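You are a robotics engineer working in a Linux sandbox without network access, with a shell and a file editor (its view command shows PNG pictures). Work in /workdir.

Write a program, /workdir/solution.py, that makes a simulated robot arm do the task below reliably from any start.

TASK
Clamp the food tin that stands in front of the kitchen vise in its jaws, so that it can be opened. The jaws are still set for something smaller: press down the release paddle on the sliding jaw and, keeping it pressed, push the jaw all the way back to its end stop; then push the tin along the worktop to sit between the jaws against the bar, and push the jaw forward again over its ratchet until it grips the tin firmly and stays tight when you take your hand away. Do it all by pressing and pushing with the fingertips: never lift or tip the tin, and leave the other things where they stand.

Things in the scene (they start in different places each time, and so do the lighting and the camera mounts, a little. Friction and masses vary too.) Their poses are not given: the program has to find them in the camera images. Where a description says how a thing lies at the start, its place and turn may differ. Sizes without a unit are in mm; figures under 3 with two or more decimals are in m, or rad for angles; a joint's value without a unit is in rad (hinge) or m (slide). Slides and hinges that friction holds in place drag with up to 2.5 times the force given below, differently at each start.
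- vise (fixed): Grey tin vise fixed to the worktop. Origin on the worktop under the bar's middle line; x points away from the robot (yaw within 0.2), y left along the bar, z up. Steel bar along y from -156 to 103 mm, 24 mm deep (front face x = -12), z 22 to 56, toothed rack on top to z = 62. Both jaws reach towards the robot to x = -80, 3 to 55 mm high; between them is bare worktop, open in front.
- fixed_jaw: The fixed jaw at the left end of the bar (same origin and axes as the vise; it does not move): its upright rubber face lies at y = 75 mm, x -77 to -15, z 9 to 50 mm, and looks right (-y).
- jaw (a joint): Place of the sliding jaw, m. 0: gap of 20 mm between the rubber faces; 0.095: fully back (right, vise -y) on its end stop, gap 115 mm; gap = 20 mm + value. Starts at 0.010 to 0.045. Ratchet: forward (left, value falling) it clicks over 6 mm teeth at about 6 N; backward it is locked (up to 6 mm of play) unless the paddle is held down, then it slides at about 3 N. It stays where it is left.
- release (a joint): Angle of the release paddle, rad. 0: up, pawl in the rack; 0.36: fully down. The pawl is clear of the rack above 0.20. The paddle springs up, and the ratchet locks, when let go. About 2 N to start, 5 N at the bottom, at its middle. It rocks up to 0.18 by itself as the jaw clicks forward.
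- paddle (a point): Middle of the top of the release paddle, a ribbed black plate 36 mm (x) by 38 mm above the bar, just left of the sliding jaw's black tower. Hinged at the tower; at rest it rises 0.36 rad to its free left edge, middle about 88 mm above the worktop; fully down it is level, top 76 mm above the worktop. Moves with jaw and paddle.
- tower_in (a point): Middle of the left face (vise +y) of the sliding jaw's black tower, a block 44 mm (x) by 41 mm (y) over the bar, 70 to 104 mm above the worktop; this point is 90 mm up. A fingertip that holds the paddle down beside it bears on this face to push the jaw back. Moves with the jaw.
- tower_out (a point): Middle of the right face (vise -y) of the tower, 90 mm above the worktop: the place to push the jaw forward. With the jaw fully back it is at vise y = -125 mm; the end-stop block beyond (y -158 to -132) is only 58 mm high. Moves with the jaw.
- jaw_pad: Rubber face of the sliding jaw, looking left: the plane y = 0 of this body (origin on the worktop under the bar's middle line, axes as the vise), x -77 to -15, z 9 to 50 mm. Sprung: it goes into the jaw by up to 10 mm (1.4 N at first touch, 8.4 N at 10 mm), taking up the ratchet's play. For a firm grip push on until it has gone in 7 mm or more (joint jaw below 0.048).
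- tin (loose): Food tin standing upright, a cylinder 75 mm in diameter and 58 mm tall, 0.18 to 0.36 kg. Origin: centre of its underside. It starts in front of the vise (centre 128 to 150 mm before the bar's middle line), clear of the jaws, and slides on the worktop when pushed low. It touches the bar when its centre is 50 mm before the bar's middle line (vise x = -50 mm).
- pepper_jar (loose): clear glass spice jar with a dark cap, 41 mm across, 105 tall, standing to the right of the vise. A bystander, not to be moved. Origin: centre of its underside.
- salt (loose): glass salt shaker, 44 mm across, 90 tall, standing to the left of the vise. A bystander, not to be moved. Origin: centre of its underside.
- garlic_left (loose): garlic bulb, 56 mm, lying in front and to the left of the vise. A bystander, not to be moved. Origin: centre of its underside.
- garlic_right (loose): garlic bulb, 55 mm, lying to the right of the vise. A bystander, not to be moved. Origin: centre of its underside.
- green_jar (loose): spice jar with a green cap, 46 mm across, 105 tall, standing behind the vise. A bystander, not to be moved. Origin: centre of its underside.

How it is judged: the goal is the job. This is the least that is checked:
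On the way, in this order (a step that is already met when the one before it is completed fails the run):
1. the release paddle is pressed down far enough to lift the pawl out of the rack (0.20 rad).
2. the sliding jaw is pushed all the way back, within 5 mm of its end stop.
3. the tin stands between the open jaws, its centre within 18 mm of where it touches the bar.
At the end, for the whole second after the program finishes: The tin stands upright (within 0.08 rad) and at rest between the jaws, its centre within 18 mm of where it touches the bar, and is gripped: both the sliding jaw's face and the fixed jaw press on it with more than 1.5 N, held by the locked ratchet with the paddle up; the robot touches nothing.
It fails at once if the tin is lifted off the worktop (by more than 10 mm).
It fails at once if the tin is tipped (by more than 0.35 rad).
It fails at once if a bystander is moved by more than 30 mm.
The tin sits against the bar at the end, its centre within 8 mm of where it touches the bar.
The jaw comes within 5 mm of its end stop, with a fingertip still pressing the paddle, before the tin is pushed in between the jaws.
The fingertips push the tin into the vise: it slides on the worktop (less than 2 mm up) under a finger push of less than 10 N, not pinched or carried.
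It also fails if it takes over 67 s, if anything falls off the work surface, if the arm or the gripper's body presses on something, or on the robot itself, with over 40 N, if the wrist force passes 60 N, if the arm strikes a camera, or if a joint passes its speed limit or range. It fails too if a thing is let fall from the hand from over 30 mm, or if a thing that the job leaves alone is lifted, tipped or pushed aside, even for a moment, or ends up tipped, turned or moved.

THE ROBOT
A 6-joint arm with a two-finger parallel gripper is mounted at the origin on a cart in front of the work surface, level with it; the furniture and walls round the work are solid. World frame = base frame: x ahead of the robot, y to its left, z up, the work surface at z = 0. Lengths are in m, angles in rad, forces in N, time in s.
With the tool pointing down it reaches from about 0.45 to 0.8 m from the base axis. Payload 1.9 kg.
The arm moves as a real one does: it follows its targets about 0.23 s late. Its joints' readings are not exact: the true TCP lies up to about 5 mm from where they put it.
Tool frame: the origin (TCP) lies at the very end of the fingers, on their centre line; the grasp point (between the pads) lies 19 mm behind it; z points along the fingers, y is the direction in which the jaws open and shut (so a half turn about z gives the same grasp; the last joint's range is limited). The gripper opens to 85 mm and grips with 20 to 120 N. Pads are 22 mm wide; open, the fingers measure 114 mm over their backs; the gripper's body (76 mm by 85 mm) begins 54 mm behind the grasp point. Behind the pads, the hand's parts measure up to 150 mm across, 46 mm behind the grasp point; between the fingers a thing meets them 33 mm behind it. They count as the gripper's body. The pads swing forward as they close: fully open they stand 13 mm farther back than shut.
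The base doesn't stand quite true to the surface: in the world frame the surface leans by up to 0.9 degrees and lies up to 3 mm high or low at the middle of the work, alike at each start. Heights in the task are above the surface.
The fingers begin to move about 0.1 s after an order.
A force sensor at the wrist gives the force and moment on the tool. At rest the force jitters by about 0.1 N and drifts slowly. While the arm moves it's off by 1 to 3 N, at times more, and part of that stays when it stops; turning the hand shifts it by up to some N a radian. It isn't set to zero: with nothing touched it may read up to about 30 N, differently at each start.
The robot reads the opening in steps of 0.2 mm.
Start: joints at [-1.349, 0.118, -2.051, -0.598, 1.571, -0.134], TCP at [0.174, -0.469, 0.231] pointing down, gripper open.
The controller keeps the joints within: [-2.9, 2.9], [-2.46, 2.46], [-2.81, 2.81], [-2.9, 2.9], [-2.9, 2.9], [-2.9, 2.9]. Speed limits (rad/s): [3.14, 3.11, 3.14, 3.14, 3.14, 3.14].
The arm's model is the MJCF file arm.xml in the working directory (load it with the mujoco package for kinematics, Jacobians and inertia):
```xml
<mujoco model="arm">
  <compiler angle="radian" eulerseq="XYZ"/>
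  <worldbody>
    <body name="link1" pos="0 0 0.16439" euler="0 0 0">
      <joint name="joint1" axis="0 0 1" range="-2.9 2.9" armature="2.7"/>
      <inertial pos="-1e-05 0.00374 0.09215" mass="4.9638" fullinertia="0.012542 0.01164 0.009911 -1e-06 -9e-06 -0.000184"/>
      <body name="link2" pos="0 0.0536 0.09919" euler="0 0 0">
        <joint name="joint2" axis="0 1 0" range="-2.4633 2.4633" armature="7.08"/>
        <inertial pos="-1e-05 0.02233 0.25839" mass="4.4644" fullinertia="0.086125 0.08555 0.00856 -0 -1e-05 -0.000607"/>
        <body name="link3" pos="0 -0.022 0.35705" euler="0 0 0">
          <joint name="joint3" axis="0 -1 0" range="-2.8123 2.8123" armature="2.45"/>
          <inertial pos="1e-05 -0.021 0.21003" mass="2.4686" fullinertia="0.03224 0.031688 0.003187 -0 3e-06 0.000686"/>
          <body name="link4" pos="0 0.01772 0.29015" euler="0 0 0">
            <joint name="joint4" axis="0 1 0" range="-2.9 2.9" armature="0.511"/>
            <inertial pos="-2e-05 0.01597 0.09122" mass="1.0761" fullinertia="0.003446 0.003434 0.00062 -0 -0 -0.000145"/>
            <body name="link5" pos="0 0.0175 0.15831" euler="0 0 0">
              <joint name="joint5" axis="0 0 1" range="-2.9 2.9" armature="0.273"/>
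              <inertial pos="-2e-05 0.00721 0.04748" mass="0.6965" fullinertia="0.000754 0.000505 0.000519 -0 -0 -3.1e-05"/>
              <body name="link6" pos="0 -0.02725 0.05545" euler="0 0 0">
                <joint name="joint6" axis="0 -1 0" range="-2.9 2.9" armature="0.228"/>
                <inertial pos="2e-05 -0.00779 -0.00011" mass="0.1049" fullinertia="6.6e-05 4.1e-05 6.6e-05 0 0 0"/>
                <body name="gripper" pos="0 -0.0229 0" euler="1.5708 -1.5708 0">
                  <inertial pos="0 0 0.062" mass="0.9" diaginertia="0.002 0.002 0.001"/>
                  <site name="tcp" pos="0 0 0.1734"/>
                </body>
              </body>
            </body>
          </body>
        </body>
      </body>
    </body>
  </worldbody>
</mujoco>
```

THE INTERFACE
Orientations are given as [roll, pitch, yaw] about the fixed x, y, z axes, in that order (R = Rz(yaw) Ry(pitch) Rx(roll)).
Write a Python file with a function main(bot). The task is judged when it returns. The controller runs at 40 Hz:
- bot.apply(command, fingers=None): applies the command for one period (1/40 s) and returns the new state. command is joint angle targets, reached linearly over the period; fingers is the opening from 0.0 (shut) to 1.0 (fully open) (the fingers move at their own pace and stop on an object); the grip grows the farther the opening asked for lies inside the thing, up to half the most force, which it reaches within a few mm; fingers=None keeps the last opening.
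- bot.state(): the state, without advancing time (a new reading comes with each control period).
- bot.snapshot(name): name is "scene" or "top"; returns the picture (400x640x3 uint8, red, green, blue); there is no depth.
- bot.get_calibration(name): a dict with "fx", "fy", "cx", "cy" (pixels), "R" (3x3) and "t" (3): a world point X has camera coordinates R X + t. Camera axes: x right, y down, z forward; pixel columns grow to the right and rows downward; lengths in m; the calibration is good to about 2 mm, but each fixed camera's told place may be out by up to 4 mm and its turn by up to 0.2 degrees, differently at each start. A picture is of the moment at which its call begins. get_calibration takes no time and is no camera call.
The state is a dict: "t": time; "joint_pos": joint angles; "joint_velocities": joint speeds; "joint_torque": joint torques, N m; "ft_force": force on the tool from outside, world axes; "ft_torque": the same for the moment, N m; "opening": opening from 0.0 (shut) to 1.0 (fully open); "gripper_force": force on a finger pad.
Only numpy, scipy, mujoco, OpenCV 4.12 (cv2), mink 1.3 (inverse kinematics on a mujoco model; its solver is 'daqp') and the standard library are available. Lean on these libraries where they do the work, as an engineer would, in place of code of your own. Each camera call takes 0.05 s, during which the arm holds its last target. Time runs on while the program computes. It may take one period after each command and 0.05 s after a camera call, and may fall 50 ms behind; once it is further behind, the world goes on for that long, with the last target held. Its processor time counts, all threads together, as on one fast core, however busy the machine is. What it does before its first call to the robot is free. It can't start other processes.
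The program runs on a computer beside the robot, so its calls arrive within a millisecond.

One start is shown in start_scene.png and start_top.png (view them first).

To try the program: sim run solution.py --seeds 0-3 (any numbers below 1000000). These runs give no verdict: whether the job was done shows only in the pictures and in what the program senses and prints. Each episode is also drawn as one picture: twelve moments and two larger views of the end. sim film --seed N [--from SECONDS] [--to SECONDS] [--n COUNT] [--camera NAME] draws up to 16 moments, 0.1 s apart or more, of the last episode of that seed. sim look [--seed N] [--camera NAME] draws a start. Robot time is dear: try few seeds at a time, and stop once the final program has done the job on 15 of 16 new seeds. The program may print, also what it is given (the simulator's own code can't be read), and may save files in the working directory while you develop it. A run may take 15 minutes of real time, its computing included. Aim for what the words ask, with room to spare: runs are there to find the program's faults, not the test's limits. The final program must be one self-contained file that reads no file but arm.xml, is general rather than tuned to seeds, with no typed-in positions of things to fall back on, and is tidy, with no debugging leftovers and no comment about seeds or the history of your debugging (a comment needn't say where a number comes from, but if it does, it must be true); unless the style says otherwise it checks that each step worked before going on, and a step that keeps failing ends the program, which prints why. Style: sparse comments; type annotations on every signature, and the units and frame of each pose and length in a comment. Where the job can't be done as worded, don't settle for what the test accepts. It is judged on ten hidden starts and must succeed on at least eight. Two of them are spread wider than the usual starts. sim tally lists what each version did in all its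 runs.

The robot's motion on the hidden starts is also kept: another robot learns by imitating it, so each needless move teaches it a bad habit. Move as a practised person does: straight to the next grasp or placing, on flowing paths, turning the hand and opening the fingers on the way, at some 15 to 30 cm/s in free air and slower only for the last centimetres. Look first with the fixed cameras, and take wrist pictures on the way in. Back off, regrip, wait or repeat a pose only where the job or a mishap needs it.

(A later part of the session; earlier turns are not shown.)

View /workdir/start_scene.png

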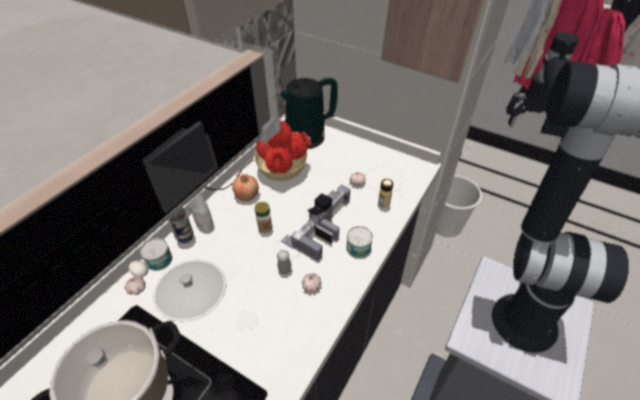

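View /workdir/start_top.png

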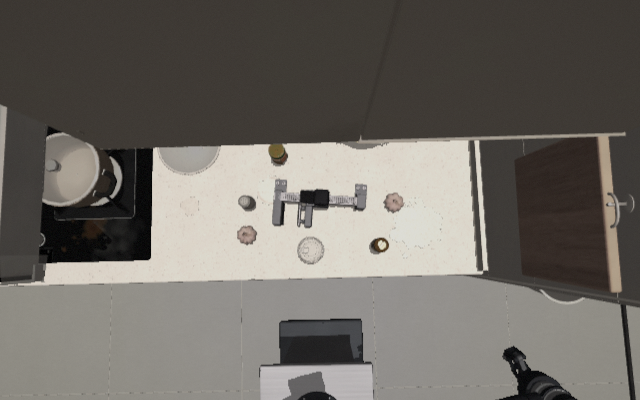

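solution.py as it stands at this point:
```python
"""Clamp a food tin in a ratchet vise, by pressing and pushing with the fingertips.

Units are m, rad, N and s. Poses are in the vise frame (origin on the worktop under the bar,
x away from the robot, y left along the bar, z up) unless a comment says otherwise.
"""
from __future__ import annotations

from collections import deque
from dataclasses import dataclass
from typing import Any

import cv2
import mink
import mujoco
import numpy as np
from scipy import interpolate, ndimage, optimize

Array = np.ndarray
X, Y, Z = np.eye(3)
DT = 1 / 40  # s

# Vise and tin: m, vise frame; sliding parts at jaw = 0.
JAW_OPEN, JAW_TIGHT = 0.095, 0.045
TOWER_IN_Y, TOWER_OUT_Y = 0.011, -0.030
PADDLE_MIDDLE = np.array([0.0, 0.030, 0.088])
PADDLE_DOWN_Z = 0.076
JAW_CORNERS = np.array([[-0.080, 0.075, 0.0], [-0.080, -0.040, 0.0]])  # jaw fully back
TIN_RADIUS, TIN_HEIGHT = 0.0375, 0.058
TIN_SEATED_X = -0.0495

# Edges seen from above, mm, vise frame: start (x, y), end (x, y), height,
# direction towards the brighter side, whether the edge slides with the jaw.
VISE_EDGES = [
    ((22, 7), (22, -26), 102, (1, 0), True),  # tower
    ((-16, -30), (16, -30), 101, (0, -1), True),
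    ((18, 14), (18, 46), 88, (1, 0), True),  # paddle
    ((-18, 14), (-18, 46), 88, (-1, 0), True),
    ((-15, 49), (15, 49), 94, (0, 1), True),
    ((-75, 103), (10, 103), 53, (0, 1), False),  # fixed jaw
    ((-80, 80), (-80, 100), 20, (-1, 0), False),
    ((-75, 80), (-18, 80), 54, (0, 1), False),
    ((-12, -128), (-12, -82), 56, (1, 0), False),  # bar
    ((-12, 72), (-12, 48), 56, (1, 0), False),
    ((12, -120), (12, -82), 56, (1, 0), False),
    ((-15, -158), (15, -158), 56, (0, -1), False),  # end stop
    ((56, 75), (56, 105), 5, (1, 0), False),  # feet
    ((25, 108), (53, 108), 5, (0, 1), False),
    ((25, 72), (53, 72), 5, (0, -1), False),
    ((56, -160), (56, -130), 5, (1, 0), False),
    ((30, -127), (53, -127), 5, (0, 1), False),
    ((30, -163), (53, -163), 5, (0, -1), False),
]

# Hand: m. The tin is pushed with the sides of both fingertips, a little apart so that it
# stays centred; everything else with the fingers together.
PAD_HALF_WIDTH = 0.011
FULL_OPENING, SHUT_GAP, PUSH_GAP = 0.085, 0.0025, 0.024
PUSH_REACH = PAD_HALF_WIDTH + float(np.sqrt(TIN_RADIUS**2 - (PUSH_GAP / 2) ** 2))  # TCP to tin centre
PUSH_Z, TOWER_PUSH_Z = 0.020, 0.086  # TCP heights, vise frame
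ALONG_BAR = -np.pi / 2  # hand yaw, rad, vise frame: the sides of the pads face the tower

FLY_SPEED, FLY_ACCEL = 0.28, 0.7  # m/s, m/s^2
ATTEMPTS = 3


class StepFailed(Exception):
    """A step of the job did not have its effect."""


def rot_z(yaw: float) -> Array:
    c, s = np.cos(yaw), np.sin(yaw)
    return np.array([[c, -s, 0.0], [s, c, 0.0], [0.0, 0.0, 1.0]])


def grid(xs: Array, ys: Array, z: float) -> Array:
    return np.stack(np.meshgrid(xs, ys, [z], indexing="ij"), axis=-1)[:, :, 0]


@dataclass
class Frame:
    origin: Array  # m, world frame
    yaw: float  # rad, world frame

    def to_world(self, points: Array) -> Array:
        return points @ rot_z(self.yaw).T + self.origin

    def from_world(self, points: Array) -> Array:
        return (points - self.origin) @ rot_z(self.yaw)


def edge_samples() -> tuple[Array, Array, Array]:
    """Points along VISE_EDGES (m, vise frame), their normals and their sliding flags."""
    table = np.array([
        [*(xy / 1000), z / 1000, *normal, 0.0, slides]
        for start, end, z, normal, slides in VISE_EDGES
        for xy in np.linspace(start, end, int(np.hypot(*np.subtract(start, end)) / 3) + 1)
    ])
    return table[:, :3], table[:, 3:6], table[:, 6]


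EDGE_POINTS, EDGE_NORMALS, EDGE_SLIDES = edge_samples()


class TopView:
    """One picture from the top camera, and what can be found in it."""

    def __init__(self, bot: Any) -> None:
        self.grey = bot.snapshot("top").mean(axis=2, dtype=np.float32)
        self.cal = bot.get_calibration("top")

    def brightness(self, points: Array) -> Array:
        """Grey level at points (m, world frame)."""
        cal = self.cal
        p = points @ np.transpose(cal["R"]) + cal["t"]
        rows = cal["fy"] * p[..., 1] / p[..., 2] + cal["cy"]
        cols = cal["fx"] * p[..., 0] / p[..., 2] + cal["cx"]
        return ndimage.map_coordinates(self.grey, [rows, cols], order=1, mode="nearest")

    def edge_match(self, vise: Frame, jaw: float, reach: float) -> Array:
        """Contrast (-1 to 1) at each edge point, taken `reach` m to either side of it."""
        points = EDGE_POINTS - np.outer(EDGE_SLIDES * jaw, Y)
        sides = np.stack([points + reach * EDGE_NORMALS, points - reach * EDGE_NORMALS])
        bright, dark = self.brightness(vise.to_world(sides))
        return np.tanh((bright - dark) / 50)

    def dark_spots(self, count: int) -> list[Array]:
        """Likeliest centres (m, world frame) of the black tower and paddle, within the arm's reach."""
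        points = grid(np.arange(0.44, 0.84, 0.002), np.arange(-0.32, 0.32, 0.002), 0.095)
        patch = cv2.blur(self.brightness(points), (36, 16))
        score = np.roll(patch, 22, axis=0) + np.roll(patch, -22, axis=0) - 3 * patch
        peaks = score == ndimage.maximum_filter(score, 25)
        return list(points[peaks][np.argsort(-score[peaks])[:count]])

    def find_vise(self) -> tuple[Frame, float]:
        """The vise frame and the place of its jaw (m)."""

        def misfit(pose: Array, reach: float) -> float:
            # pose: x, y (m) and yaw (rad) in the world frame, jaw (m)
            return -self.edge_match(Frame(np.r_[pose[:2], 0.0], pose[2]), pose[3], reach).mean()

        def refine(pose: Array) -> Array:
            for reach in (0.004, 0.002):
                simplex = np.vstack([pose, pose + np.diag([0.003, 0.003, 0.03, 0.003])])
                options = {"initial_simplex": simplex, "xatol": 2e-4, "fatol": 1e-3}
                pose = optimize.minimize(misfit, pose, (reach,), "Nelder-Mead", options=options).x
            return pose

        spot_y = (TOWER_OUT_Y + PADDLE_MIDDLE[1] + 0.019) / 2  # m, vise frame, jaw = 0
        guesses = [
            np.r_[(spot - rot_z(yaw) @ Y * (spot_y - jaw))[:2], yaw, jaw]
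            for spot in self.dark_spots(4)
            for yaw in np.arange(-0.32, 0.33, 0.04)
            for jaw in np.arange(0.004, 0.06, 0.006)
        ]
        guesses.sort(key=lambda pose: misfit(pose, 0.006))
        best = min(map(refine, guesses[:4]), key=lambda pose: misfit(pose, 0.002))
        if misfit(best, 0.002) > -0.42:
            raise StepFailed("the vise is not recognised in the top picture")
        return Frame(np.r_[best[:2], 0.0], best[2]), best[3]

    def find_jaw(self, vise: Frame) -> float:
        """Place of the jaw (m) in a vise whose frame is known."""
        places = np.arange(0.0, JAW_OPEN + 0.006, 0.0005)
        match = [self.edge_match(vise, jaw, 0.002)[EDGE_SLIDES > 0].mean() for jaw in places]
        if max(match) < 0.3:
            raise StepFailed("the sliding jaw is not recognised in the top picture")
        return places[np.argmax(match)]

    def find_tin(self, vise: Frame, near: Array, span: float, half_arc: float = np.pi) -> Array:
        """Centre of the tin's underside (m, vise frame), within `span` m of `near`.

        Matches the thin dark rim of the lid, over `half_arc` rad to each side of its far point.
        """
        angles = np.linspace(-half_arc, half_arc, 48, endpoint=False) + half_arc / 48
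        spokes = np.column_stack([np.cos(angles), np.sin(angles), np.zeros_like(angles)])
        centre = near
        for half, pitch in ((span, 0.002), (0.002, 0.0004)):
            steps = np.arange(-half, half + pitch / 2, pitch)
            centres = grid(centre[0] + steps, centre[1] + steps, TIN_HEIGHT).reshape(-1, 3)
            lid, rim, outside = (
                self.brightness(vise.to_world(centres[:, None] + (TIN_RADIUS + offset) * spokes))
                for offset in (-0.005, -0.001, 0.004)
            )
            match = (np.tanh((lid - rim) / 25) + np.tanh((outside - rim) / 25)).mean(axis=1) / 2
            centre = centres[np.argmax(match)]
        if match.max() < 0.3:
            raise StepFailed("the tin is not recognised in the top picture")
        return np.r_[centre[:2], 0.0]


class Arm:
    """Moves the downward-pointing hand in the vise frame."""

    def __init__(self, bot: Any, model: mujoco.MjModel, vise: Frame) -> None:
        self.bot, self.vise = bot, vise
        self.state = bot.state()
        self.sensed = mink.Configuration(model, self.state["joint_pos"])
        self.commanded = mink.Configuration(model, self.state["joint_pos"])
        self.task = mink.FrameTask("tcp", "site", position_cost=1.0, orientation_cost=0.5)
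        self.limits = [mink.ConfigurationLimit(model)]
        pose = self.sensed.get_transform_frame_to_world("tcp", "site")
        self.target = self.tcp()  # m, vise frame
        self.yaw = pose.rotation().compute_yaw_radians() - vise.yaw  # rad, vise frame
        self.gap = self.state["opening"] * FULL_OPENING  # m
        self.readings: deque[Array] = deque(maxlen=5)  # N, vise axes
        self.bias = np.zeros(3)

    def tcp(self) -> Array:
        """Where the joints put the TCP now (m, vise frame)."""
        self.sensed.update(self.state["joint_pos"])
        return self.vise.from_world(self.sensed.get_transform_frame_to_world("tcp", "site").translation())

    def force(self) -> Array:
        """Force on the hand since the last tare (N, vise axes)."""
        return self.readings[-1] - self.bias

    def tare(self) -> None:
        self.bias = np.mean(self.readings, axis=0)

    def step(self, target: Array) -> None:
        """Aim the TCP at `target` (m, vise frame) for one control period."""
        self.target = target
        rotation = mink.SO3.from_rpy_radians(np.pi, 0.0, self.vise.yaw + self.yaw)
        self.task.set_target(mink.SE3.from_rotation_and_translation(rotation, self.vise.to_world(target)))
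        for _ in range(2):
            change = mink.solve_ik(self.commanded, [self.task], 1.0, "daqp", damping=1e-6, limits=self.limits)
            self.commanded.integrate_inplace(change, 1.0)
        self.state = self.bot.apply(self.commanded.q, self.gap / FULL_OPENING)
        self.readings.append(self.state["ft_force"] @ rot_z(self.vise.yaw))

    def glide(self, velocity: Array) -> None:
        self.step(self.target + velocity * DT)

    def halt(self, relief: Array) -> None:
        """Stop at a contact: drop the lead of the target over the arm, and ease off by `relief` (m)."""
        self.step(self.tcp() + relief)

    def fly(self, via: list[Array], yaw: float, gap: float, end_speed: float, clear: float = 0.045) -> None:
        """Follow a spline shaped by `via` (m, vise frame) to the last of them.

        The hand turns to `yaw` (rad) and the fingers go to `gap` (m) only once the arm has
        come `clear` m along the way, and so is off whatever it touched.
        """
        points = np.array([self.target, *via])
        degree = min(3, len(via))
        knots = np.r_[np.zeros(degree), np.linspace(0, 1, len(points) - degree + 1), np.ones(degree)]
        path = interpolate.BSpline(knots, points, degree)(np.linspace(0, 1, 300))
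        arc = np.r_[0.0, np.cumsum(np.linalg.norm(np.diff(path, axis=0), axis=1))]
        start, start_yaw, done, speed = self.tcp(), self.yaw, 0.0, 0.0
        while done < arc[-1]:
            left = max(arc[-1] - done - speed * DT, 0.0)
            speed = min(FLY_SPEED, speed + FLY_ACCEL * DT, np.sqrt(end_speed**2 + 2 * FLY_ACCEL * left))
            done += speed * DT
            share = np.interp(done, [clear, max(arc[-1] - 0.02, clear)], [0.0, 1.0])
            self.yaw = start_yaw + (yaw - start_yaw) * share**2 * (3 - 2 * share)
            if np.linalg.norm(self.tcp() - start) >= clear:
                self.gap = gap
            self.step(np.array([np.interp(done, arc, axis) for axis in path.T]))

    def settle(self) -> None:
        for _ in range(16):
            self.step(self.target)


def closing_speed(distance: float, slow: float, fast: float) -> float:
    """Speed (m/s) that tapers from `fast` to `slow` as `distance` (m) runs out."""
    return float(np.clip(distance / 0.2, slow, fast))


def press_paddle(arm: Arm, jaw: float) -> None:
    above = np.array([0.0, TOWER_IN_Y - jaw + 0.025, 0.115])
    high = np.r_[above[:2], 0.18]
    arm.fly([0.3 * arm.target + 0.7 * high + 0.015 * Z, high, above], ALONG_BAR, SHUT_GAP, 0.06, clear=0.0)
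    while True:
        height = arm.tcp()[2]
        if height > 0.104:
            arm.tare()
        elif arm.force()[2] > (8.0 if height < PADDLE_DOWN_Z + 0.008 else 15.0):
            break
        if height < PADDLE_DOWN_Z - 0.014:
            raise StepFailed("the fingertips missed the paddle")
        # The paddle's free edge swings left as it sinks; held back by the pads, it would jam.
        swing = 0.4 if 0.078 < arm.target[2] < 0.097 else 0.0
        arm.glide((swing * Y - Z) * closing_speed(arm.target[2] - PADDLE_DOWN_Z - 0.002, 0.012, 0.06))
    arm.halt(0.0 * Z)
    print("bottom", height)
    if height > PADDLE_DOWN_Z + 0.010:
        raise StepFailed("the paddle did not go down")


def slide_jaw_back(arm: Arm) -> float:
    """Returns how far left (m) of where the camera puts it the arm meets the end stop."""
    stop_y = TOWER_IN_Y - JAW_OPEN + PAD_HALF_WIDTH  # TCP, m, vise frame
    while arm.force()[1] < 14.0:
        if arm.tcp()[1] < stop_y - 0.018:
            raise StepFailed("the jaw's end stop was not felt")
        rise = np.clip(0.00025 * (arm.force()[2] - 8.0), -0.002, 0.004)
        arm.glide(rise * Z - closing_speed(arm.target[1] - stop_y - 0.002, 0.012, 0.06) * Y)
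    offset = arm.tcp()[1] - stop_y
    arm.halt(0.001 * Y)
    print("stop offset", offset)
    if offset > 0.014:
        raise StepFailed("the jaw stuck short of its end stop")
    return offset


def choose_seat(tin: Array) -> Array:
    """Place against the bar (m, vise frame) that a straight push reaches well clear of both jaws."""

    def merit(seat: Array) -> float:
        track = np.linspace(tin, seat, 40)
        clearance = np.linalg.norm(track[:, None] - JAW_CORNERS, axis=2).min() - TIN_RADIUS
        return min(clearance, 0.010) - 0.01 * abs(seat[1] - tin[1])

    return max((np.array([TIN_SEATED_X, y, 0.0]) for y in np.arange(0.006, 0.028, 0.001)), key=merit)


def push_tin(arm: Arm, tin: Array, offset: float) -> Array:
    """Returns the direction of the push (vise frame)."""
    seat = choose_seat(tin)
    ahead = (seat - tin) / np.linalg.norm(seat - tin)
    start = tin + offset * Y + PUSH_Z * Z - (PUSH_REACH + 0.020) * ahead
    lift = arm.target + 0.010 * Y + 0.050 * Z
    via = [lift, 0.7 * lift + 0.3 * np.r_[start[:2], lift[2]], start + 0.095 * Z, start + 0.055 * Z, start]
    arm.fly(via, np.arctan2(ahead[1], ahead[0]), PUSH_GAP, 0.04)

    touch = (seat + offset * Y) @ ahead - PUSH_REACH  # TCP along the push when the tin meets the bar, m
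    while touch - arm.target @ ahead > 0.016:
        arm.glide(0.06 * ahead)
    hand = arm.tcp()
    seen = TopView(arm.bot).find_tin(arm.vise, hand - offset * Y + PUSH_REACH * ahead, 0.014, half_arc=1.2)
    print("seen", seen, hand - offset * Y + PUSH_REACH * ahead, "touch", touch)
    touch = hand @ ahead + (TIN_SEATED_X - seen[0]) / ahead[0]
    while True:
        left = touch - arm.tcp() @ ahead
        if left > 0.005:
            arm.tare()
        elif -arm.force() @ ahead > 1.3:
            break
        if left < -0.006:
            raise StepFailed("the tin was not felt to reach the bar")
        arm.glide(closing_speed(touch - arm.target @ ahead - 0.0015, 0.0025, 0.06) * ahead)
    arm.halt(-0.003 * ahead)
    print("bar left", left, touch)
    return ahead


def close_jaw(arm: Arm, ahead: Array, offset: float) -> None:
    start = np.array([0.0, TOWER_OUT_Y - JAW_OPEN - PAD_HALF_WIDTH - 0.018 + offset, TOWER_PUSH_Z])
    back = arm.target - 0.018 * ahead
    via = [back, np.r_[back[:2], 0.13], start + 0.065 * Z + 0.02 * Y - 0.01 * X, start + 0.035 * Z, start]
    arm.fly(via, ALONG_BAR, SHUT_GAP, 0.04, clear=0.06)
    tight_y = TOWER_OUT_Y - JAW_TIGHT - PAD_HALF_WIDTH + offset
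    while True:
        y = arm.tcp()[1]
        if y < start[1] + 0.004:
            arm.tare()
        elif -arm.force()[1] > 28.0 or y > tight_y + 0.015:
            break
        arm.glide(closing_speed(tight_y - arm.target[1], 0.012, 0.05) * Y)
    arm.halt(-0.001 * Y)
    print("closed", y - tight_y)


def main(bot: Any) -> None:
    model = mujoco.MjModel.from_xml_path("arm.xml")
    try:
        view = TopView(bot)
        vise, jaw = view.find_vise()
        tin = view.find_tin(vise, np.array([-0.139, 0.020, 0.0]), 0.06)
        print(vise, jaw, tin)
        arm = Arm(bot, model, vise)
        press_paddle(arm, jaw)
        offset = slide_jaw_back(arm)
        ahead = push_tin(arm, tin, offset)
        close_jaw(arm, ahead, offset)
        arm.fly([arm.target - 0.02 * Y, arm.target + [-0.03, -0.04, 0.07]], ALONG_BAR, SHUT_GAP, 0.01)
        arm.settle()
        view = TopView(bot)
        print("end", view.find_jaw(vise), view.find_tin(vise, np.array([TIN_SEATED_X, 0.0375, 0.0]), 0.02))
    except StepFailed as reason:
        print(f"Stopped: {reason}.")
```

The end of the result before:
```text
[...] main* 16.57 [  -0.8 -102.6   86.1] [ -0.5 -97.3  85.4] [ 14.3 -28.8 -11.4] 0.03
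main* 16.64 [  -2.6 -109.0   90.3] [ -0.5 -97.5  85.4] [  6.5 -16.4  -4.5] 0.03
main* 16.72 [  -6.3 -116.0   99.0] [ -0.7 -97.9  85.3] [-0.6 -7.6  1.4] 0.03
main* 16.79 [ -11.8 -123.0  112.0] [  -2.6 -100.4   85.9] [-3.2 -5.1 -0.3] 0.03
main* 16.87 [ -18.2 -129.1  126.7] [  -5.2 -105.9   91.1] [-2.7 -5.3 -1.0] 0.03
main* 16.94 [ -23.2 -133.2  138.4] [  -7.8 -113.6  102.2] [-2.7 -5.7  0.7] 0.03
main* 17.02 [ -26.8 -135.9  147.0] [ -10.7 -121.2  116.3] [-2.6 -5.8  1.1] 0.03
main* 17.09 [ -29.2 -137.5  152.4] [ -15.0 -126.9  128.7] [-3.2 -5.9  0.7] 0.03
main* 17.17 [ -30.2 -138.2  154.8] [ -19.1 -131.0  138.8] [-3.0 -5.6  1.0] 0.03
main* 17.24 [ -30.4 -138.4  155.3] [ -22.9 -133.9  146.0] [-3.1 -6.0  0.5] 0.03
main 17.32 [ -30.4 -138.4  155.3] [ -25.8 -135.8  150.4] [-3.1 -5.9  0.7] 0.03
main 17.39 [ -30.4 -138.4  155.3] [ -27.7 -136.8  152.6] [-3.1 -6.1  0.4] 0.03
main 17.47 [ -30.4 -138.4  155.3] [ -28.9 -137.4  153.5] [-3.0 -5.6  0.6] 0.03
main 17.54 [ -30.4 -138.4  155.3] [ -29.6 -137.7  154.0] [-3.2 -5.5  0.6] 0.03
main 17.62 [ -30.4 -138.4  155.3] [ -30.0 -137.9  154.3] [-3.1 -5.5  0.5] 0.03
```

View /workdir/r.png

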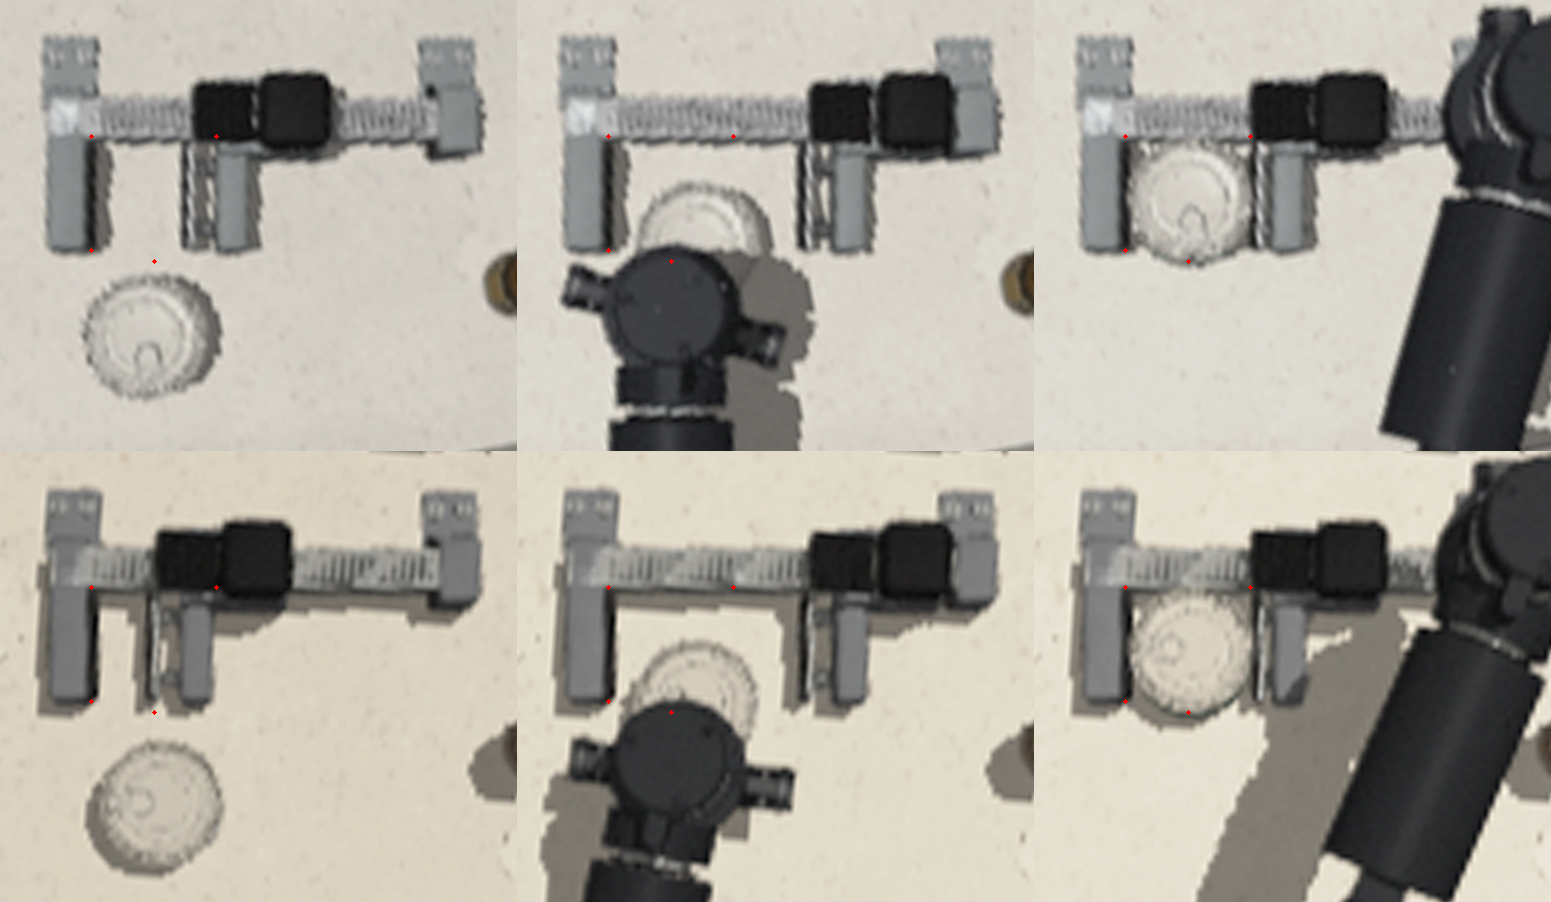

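```bash
cd /workdir; python - <<'E'
import re
s=open('solution.py').read()
a=s.index("    def halt("); 
s=s[:a]+'''    def halt(self, away: Array, relief: float) -> None:
        """Stop at a contact: drop the target's lead over the arm and ease off `relief` m along `away`."""
        self.away = away
        self.step(self.tcp() + relief * away)

    def fly(self, via: list[Array], yaw: float, gap: float, end_speed: float, clear: float) -> None:
        """Follow a spline shaped by `via` (m, vise frame) to the last of them.

        The hand turns to `yaw` (rad, vise frame) and the fingers go to `gap` (m) only once the
        arm has come `clear` m along the way, and so is off whatever it touched.
        """
        points = np.array([self.target, *via])
        degree = min(3, len(via))
        knots = np.r_[np.zeros(degree), np.linspace(0, 1, len(points) - degree + 1), np.ones(degree)]
        path = interpolate.BSpline(knots, points, degree)(np.linspace(0, 1, 300))
        arc = np.r_[0.0, np.cumsum(np.linalg.norm(np.diff(path, axis=0), axis=1))]
        start, start_yaw, turn = self.tcp(), self.yaw, yaw - self.yaw
        turn_length = max(arc[-1] - 0.02 - clear, 0.01)
        top_speed = min(FLY_SPEED, TURN_SPEED * turn_length / (1.5 * abs(turn) + 1e-6))
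        done, speed = 0.0, 0.0
        while done < arc[-1]:
            left = max(arc[-1] - done - speed * DT, 0.0)
            speed = min(top_speed, speed + FLY_ACCEL * DT, np.sqrt(end_speed**2 + 2 * FLY_ACCEL * left))
            done += speed * DT
            share = np.clip((done - clear) / turn_length, 0.0, 1.0)
            self.yaw = start_yaw + turn * share**2 * (3 - 2 * share)
            if np.linalg.norm(self.tcp() - start) >= clear:
                self.gap = gap
            self.step(np.array([np.interp(done, arc, axis) for axis in path.T]))
        self.tare()

    def lift_off(self, height: float) -> list[Array]:
        """Spline points (m, vise frame) that back away from the last contact and rise to `height` m."""
        back = self.target + 0.018 * self.away
        return [back, np.r_[back[:2], height]]


def taper(distance: float, slow: float, fast: float) -> float:
    """Speed (m/s) that falls from `fast` to `slow` as `distance` (m) runs out."""
    return float(np.clip(distance / 0.2, slow, fast))


def choose_seat(tin: Array) -> Array:
    """Place against the bar that a straight push from `tin` reaches clear of both jaws (m, vise frame)."""

    def seat(heading: float) -> Array:
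        return np.array([TIN_SEATED_X, tin[1] + (TIN_SEATED_X - tin[0]) * np.tan(heading), 0.0])

    def merit(heading: float) -> float:
        x, y, _ = np.linspace(tin, seat(heading), 40).T
        sideways = np.minimum(FIXED_FACE_Y - y, y - OPEN_FACE_Y).clip(min=0.0)
        clearance = np.hypot((JAW_FRONT_X - x).clip(min=0.0), sideways).min() - TIN_RADIUS
        return min(clearance, 0.012) - 0.002 * abs(heading)

    return seat(max(np.linspace(-0.6, 0.6, 121), key=merit))


class Job:
    """The steps of the job, and what is known of the scene."""

    def __init__(self, bot: Any, model: mujoco.MjModel) -> None:
        self.bot = bot
        view = TopView(bot)
        self.vise, self.jaw = view.find_vise()  # jaw: m
        self.tin = view.find_tin(self.vise, TIN_SEARCH_CENTRE, TIN_SEARCH_SPAN)  # m, vise frame
        self.arm = Arm(bot, model, self.vise)
        self.offset = 0.0  # m along vise y: where the arm finds things less where the camera does
        print(self.vise, self.jaw, self.tin)  # DEV

    def tin_is_seated(self) -> bool:
        return abs(self.tin[0] - TIN_SEATED_X) < 0.006

    def tin_is_clamped(self) -> bool:
        return self.tin_is_seated() and abs(self.jaw - JAW_TIGHT - 0.003) < 0.0045

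    def jaw_is_open(self) -> bool:
        return self.jaw > JAW_OPEN - 0.004

    def press_paddle(self) -> None:
        arm = self.arm
        above = np.array([0.0, TOWER_IN_Y - self.jaw + self.offset + 0.023, 0.115])  # TCP, m, vise frame
        high = np.r_[above[:2], 0.18]
        arm.fly([0.3 * arm.target + 0.7 * high + 0.015 * Z, high, above], ALONG_BAR, SHUT_GAP, 0.05, clear=0.0)
        while (height := arm.tcp()[2]) > PADDLE_DOWN_Z - 0.012:
            part_way_down = PADDLE_DOWN_Z + 0.008 < height < TOWER_TOP_Z - 0.006
            if height > TOWER_TOP_Z + 0.008:
                arm.tare()
            elif arm.force()[2] > (15.0 if part_way_down else 7.5):
                break
            # The paddle's free edge swings left as it sinks; held back by the pads, it would jam.
            swing = 0.35 if 0.078 < arm.target[2] < 0.096 else 0.0
            arm.glide((swing * Y - Z) * taper(arm.target[2] - PADDLE_DOWN_Z, 0.013, 0.05))
        arm.halt(Z, 0.0003)
        print("bottom", height)  # DEV
        if height <= PADDLE_DOWN_Z - 0.012:
            self.offset -= 0.010
            raise StepFailed("the fingertips missed the paddle")
        if height > TOWER_TOP_Z - 0.006:
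            self.offset += 0.010
            raise StepFailed("the fingertips met the tower, not the paddle")
        if height > PADDLE_DOWN_Z + 0.010:
            raise StepFailed("the paddle did not go down")

    def slide_jaw_back(self) -> None:
        arm = self.arm
        stop_y = TOWER_IN_Y - JAW_OPEN + PAD_HALF_WIDTH  # TCP at the end stop, m, vise frame
        while arm.force()[1] < 14.0 and arm.tcp()[1] > stop_y - 0.022:
            rise = np.clip(0.00025 * (arm.force()[2] - 7.5), -0.002, 0.004)  # m/s, keeps the paddle down
            arm.glide(rise * Z - taper(arm.target[1] - stop_y - self.offset + 0.003, 0.02, 0.06) * Y)
        offset = arm.tcp()[1] - stop_y
        arm.halt(0.4 * Y + 0.9 * Z, 0.001)
        print("stop offset", offset)  # DEV
        if not -0.022 < offset < 0.015:
            raise StepFailed("the jaw was not felt to reach its end stop")
        self.offset = offset

    def push_tin(self) -> None:
        arm = self.arm
        seat = choose_seat(self.tin)
        ahead = (seat - self.tin) / np.linalg.norm(seat - self.tin)
        shift = self.offset * Y
        start = self.tin + shift + PUSH_Z * Z - (PUSH_REACH + 0.020) * ahead  # TCP, m, vise frame
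        lift = arm.lift_off(0.135)
        via = [*lift, start + 0.105 * Z - 0.004 * ahead, start + 0.055 * Z - 0.008 * ahead, start]
        arm.fly(via, np.arctan2(ahead[1], ahead[0]), PUSH_GAP, 0.04, clear=0.04)

        self.jaw = TopView(self.bot).find_jaw(self.vise)
        print("jaw open", self.jaw)  # DEV
        if not self.jaw_is_open():
            arm.halt(-ahead, 0.0)
            raise StepFailed("the jaw is not on its end stop")

        touch = (seat + shift) @ ahead - PUSH_REACH  # TCP along the push when the tin meets the bar, m
        while touch - arm.target @ ahead > 0.018:
            travel = (arm.tcp() - start) @ ahead
            if travel < 0.008:
                arm.tare()
            elif -arm.force() @ ahead > 5.5:
                arm.halt(-ahead, 0.003)
                raise StepFailed("the tin caught on something")
            arm.glide((0.04 if travel < 0.020 else 0.07) * ahead)

        # A sight of the lid's far rim tells how far is left, whatever the arm's own error.
        hand = arm.tcp()
        try:
            seen = TopView(self.bot).find_tin(self.vise, hand - shift + PUSH_REACH * ahead, 0.016, half_arc=1.2)
            print("seen-pred", seen - (hand - shift + PUSH_REACH * ahead), "head", ahead)  # DEV
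            touch, doubt = hand @ ahead + (TIN_SEATED_X - seen[0]) / ahead[0], 0.005
        except StepFailed:
            doubt = 0.012
        drag = deque([-arm.force() @ ahead], maxlen=6)  # N
        while (left := touch - arm.tcp() @ ahead) > -doubt:
            push = -arm.force() @ ahead
            early = left > doubt + 0.001
            if push - np.mean(drag) > (3.0 if early else 1.2):
                break
            if early:
                drag.append(push)
            arm.glide(taper(touch - doubt - arm.target @ ahead, 0.003, 0.07) * ahead)
        arm.halt(-ahead, 0.003)
        print("bar left", left, "drag", np.mean(drag))  # DEV
        if abs(left) >= doubt + 0.001 or left <= -doubt:
            raise StepFailed("the tin was not felt to reach the bar")

    def close_jaw(self) -> None:
        arm = self.arm
        # TCP, m along vise y: on meeting the tower, and with the sprung face pressed right in
        meet_y, tight_y = TOWER_OUT_Y - PAD_HALF_WIDTH + self.offset - np.array([min(self.jaw, JAW_OPEN), JAW_TIGHT])
        start = np.array([0.0, meet_y - 0.018, TOWER_PUSH_Z])  # TCP, m, vise frame
        via = [*arm.lift_off(0.13), start + 0.065 * Z - 0.01 * X, start + 0.035 * Z - 0.004 * Y, start]
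        arm.fly(via, ALONG_BAR, SHUT_GAP, 0.04, clear=0.06)
        while (y := arm.tcp()[1]) < tight_y + 0.006:
            if y < meet_y - 0.006:
                arm.tare()
            elif -arm.force()[1] > (20.0 if y > tight_y else 29.0):
                break
            arm.glide(taper(tight_y + 0.004 - arm.target[1], 0.014, 0.05) * Y)
        arm.halt(-Y, 0.001)
        print("closed", y - tight_y, arm.force())  # DEV
        if not -0.003 < y - tight_y < 0.006:
            raise StepFailed("the jaw was not felt to tighten on the tin")

    def withdraw_and_look(self) -> None:
        arm = self.arm
        arm.fly([*arm.lift_off(LOOKOUT[2]), LOOKOUT], ALONG_BAR, SHUT_GAP, 0.02, clear=0.06)
        view = TopView(self.bot)
        self.jaw = view.find_jaw(self.vise)
        self.tin = view.find_tin(self.vise, TIN_SEARCH_CENTRE, TIN_SEARCH_SPAN)
        print("end", self.jaw, self.tin)  # DEV

    def run(self) -> None:
        for _ in range(ATTEMPTS):
            try:
                if not self.tin_is_seated():
                    if not self.jaw_is_open():
                        self.press_paddle()
                        self.slide_jaw_back()
                    self.push_tin()
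                self.close_jaw()
                trouble = "the camera does not show the tin clamped against the bar"
            except StepFailed as failure:
                trouble = str(failure)
            self.withdraw_and_look()
            if self.tin_is_clamped():
                print("The tin is clamped.")
                return
            print(f"Not done: {trouble}.")
        raise StepFailed(f"{trouble}, after {ATTEMPTS} attempts")


def main(bot: Any) -> None:
    model = mujoco.MjModel.from_xml_path("arm.xml")
    try:
        Job(bot, model).run()
    except StepFailed as failure:
        print(f"Stopped: {failure}.")
'''
s=s.replace('''PADDLE_MIDDLE = np.array([0.0, 0.030, 0.088])
PADDLE_DOWN_Z = 0.076
JAW_CORNERS = np.array([[-0.080, 0.075, 0.0], [-0.080, -0.040, 0.0]])  # jaw fully back
''','''TOWER_TOP_Z = 0.104
PADDLE_END_Y, PADDLE_DOWN_Z = 0.049, 0.076
JAW_FRONT_X, FIXED_FACE_Y = -0.080, 0.075
OPEN_FACE_Y = -0.040  # sliding face with the jaw fully back
''').replace("TIN_SEATED_X = -0.0495\n","TIN_SEATED_X = -0.050\nTIN_SEARCH_CENTRE, TIN_SEARCH_SPAN = np.array([-0.110, 0.020, 0.0]), 0.070  # in and before the jaws\n")
s=s.replace("(TOWER_OUT_Y + PADDLE_MIDDLE[1] + 0.019) / 2","(TOWER_OUT_Y + PADDLE_END_Y) / 2")
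s=s.replace("FLY_SPEED, FLY_ACCEL = 0.28, 0.7  # m/s, m/s^2","LOOKOUT = np.array([-0.030, -0.135, 0.150])  # TCP, vise frame: leaves jaw and tin in sight\n\nFLY_SPEED, FLY_ACCEL, TURN_SPEED = 0.28, 0.7, 2.6  # m/s, m/s^2, rad/s")
s=s.replace("        self.bias = np.zeros(3)\n","        self.bias = np.zeros(3)  # N, vise axes\n        self.away = Z  # direction off the last contact, vise frame\n")
s=s.replace('''        if match.max() < 0.3:''','''        print("tin match", match.max())  # DEV
        if match.max() < 0.3:''').replace('''        if max(match) < 0.3:''','''        print("jaw match", max(match))  # DEV
        if max(match) < 0.3:''')
open('work.py','w').write(s)
E
cat > stats.py <<'E'
import pickle,sys,numpy as np
np.set_printoptions(precision=1,suppress=True,linewidth=200,floatmode='fixed')
for f in sys.argv[1:]:
    L,S,V=pickle.load(open(f,'rb')); tag=[l[0] for l in L]; P=np.array([l[3] for l in L])*1000; F=np.array([l[7] for l in L]); t=np.array([l[1] for l in L])
    def pk(name,ext):
        i=[k for k,g in enumerate(tag) if g in(name,name+'!')]
        return np.linalg.norm(F[i[0]+8:i[-1]+ext],axis=1).max() if i else np.nan, (t[i[-1]]-t[i[0]]) if i else 0
    q=np.array([l[6]['joint_pos'] for l in L])
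    i=[k for k,g in enumerate(tag) if g=='push_tin*']; c=np.nan
    if i:
        st=L[i[-1]][2]*1000; k=next(k for k in range(i[20],len(L)) if P[k,2]<62); c=P[k,0]-st[0]
    i=[k for k,g in enumerate(tag) if g=='close_jaw*']; c2=np.nan
    if i:
        st=L[i[-1]][2]*1000; k=next(k for k in range(i[-15],len(L)) if P[k,2]<108); c2=P[k,1]-st[1]
    print(f[5:],*[f'{n}: {pk(n,8)[0]:.1f}N {pk(n,8)[1]:.1f}s' for n in('press_paddle','slide_jaw_back','push_tin','close_jaw')],f'cut tin {c:.1f} tower {c2:.1f} j3min {q[:,2].min():.2f} T {t[-1]:.1f}')
E
rm logs/s_*; cat work.py tail.py > dev.py; sim run dev.py --seeds 2-5 | grep -v drawn; python stats.py logs/s_*
python - <<'E'
import pickle,glob,numpy as np,cv2
d=pickle.load(open(sorted(glob.glob('/workdir/data/*.pkl'))[0],'rb'))
cv2.imwrite('/workdir/r.png',np.vstack([cv2.resize(d[n][0][...,::-1],None,fx=2,fy=2) for n in('top','scene')]))
E
```

View /workdir/r.png

```text
seed 2: ran (17.91 s, 0.28 s of it while the program computed)
  peaks (forces smoothed over 0.04 s; joint_speed as a share of its limit): {'wrist_N': 21.46, 'joint_speed': 0.71}
  printed:
    tin match 0.67364424
    Frame(origin=array([0.68522604, 0.04351257, 0.        ]), yaw=np.float64(-0.09938933850721449)) 0.02936686283638265 [-0.1368  0.006   0.    ]
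    bottom 0.07422841442398381
    stop offset -0.006066885990701973
    jaw match 0.82814366
    jaw open 0.095
    tin match 0.6297876
    seen-pred [-0.002      -0.0004     -0.01985761] head [0.997551   0.06994285 0.        ]
    bar left 0.0036997913098061053 drag 0.6982739466960624
    closed 0.00011810489651864486 [  3.0937044  -20.97690261   2.98324663]
    jaw match 0.7856843
    tin match 0.41221094
    end 0.047 [-0.0504  0.0344  0.    ]
    The tin is clamped.
    logs/s_0.69_0.04_-0.10.pkl
seed 3: ran (18.72 s, 0.29 s of it while the program computed)
  peaks (forces smoothed over 0.04 s; joint_speed as a share of its limit): {'wrist_N': 22.16, 'joint_speed': 0.67}
  printed:
    tin match 0.73838097
    Frame(origin=array([0.69010358, 0.04335878, 0.        ]), yaw=np.float64(0.03331183721484349)) 0.013573132209297992 [-0.1484  0.01    0.    ]
    bottom 0.07445177972961506
    stop offset -0.00286477031700573
    jaw match 0.82963616
    jaw open 0.0955
    tin match 0.7864801
    seen-pred [-0.004      -0.0032     -0.01986278] head [1. 0. 0.]
    bar left 0.0019359624396420583 drag 0.7538356223440336
    closed 0.00019357785758218615 [  5.87278412 -21.08562647   1.35139945]
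    jaw match 0.89292824
    tin match 0.44854298
    end 0.049 [-0.052   0.0328  0.    ]
    The tin is clamped.
    logs/s_0.69_0.04_0.03.pkl
seed 4: ran (18.36 s, 0.28 s of it while the program computed)
  peaks (forces smoothed over 0.04 s; joint_speed as a share of its limit): {'wrist_N': 29.96, 'joint_speed': 0.65}
  printed:
    tin match 0.8416994
    Frame(origin=array([0.59947407, 0.13469456, 0.        ]), yaw=np.float64(-0.16861439197621453)) 0.02541859118817129 [-0.136   0.0068  0.    ]
    bottom 0.0758574415124589
    stop offset -0.004273706337039926
    jaw match 0.8855916
    jaw open 0.096
    tin match 0.8250046
    seen-pred [-0.0076     -0.0052     -0.01987353] head [0.99875026 0.04997917 0.        ]
    bar left 0.0015906206649375365 drag 0.5399699725844578
    closed 0.00015144059382739272 [-15.01268776 -20.71956434  12.15471157]
    jaw match 0.7430789
    tin match 0.546142
    end 0.0465 [-0.0496  0.0336  0.    ]
    The tin is clamped.
    logs/s_0.60_0.13_-0.17.pkl
seed 5: ran (18.35 s, 0.28 s of it while the program computed)
  peaks (forces smoothed over 0.04 s; joint_speed as a share of its limit): {'wrist_N': 22.07, 'joint_speed': 0.66}
  printed:
    tin match 0.68595797
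    Frame(origin=array([ 0.60966808, -0.01008554,  0.        ]), yaw=np.float64(-0.08693134888095529)) 0.042520993017669956 [-0.1468  0.0108  0.    ]
    bottom 0.07356196308723448
    stop offset -0.006367511931797715
    jaw match 0.8429698
    jaw open 0.0955
    tin match 0.7355997
    seen-pred [-0.0032    -0.0008    -0.0217787] head [1. 0. 0.]
    bar left 0.0009446804313204687 drag 0.8289631087494341
    closed 4.720650034083229e-05 [  1.8952627  -21.49110123   6.24882552]
    jaw match 0.88906384
    tin match 0.4223567
    end 0.0495 [-0.0492  0.0324  0.    ]
    The tin is clamped.
    logs/s_0.61_-0.01_-0.09.pkl
4 run
s_0.60_0.13_-0.17.pkl press_paddle: 19.3N 1.3s slide_jaw_back: 19.5N 2.4s push_tin: 4.2N 3.9s close_jaw: 30.3N 2.0s cut tin 2.8 tower 3.9 j3min -2.49 T 16.9
s_0.61_-0.01_-0.09.pkl press_paddle: 18.9N 1.5s slide_jaw_back: 23.1N 2.2s push_tin: 6.0N 4.2s close_jaw: 22.5N 2.1s cut tin 4.1 tower 7.4 j3min -2.62 T 16.9
s_0.69_0.04_-0.10.pkl press_paddle: 15.9N 1.4s slide_jaw_back: 19.4N 2.5s push_tin: 4.9N 3.1s close_jaw: 21.8N 2.2s cut tin 2.5 tower 2.6 j3min -2.31 T 16.5
s_0.69_0.04_0.03.pkl press_paddle: 16.4N 1.4s slide_jaw_back: 22.3N 2.4s push_tin: 5.0N 3.9s close_jaw: 22.6N 2.2s cut tin 3.8 tower 7.3 j3min -2.34 T 17.3
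```

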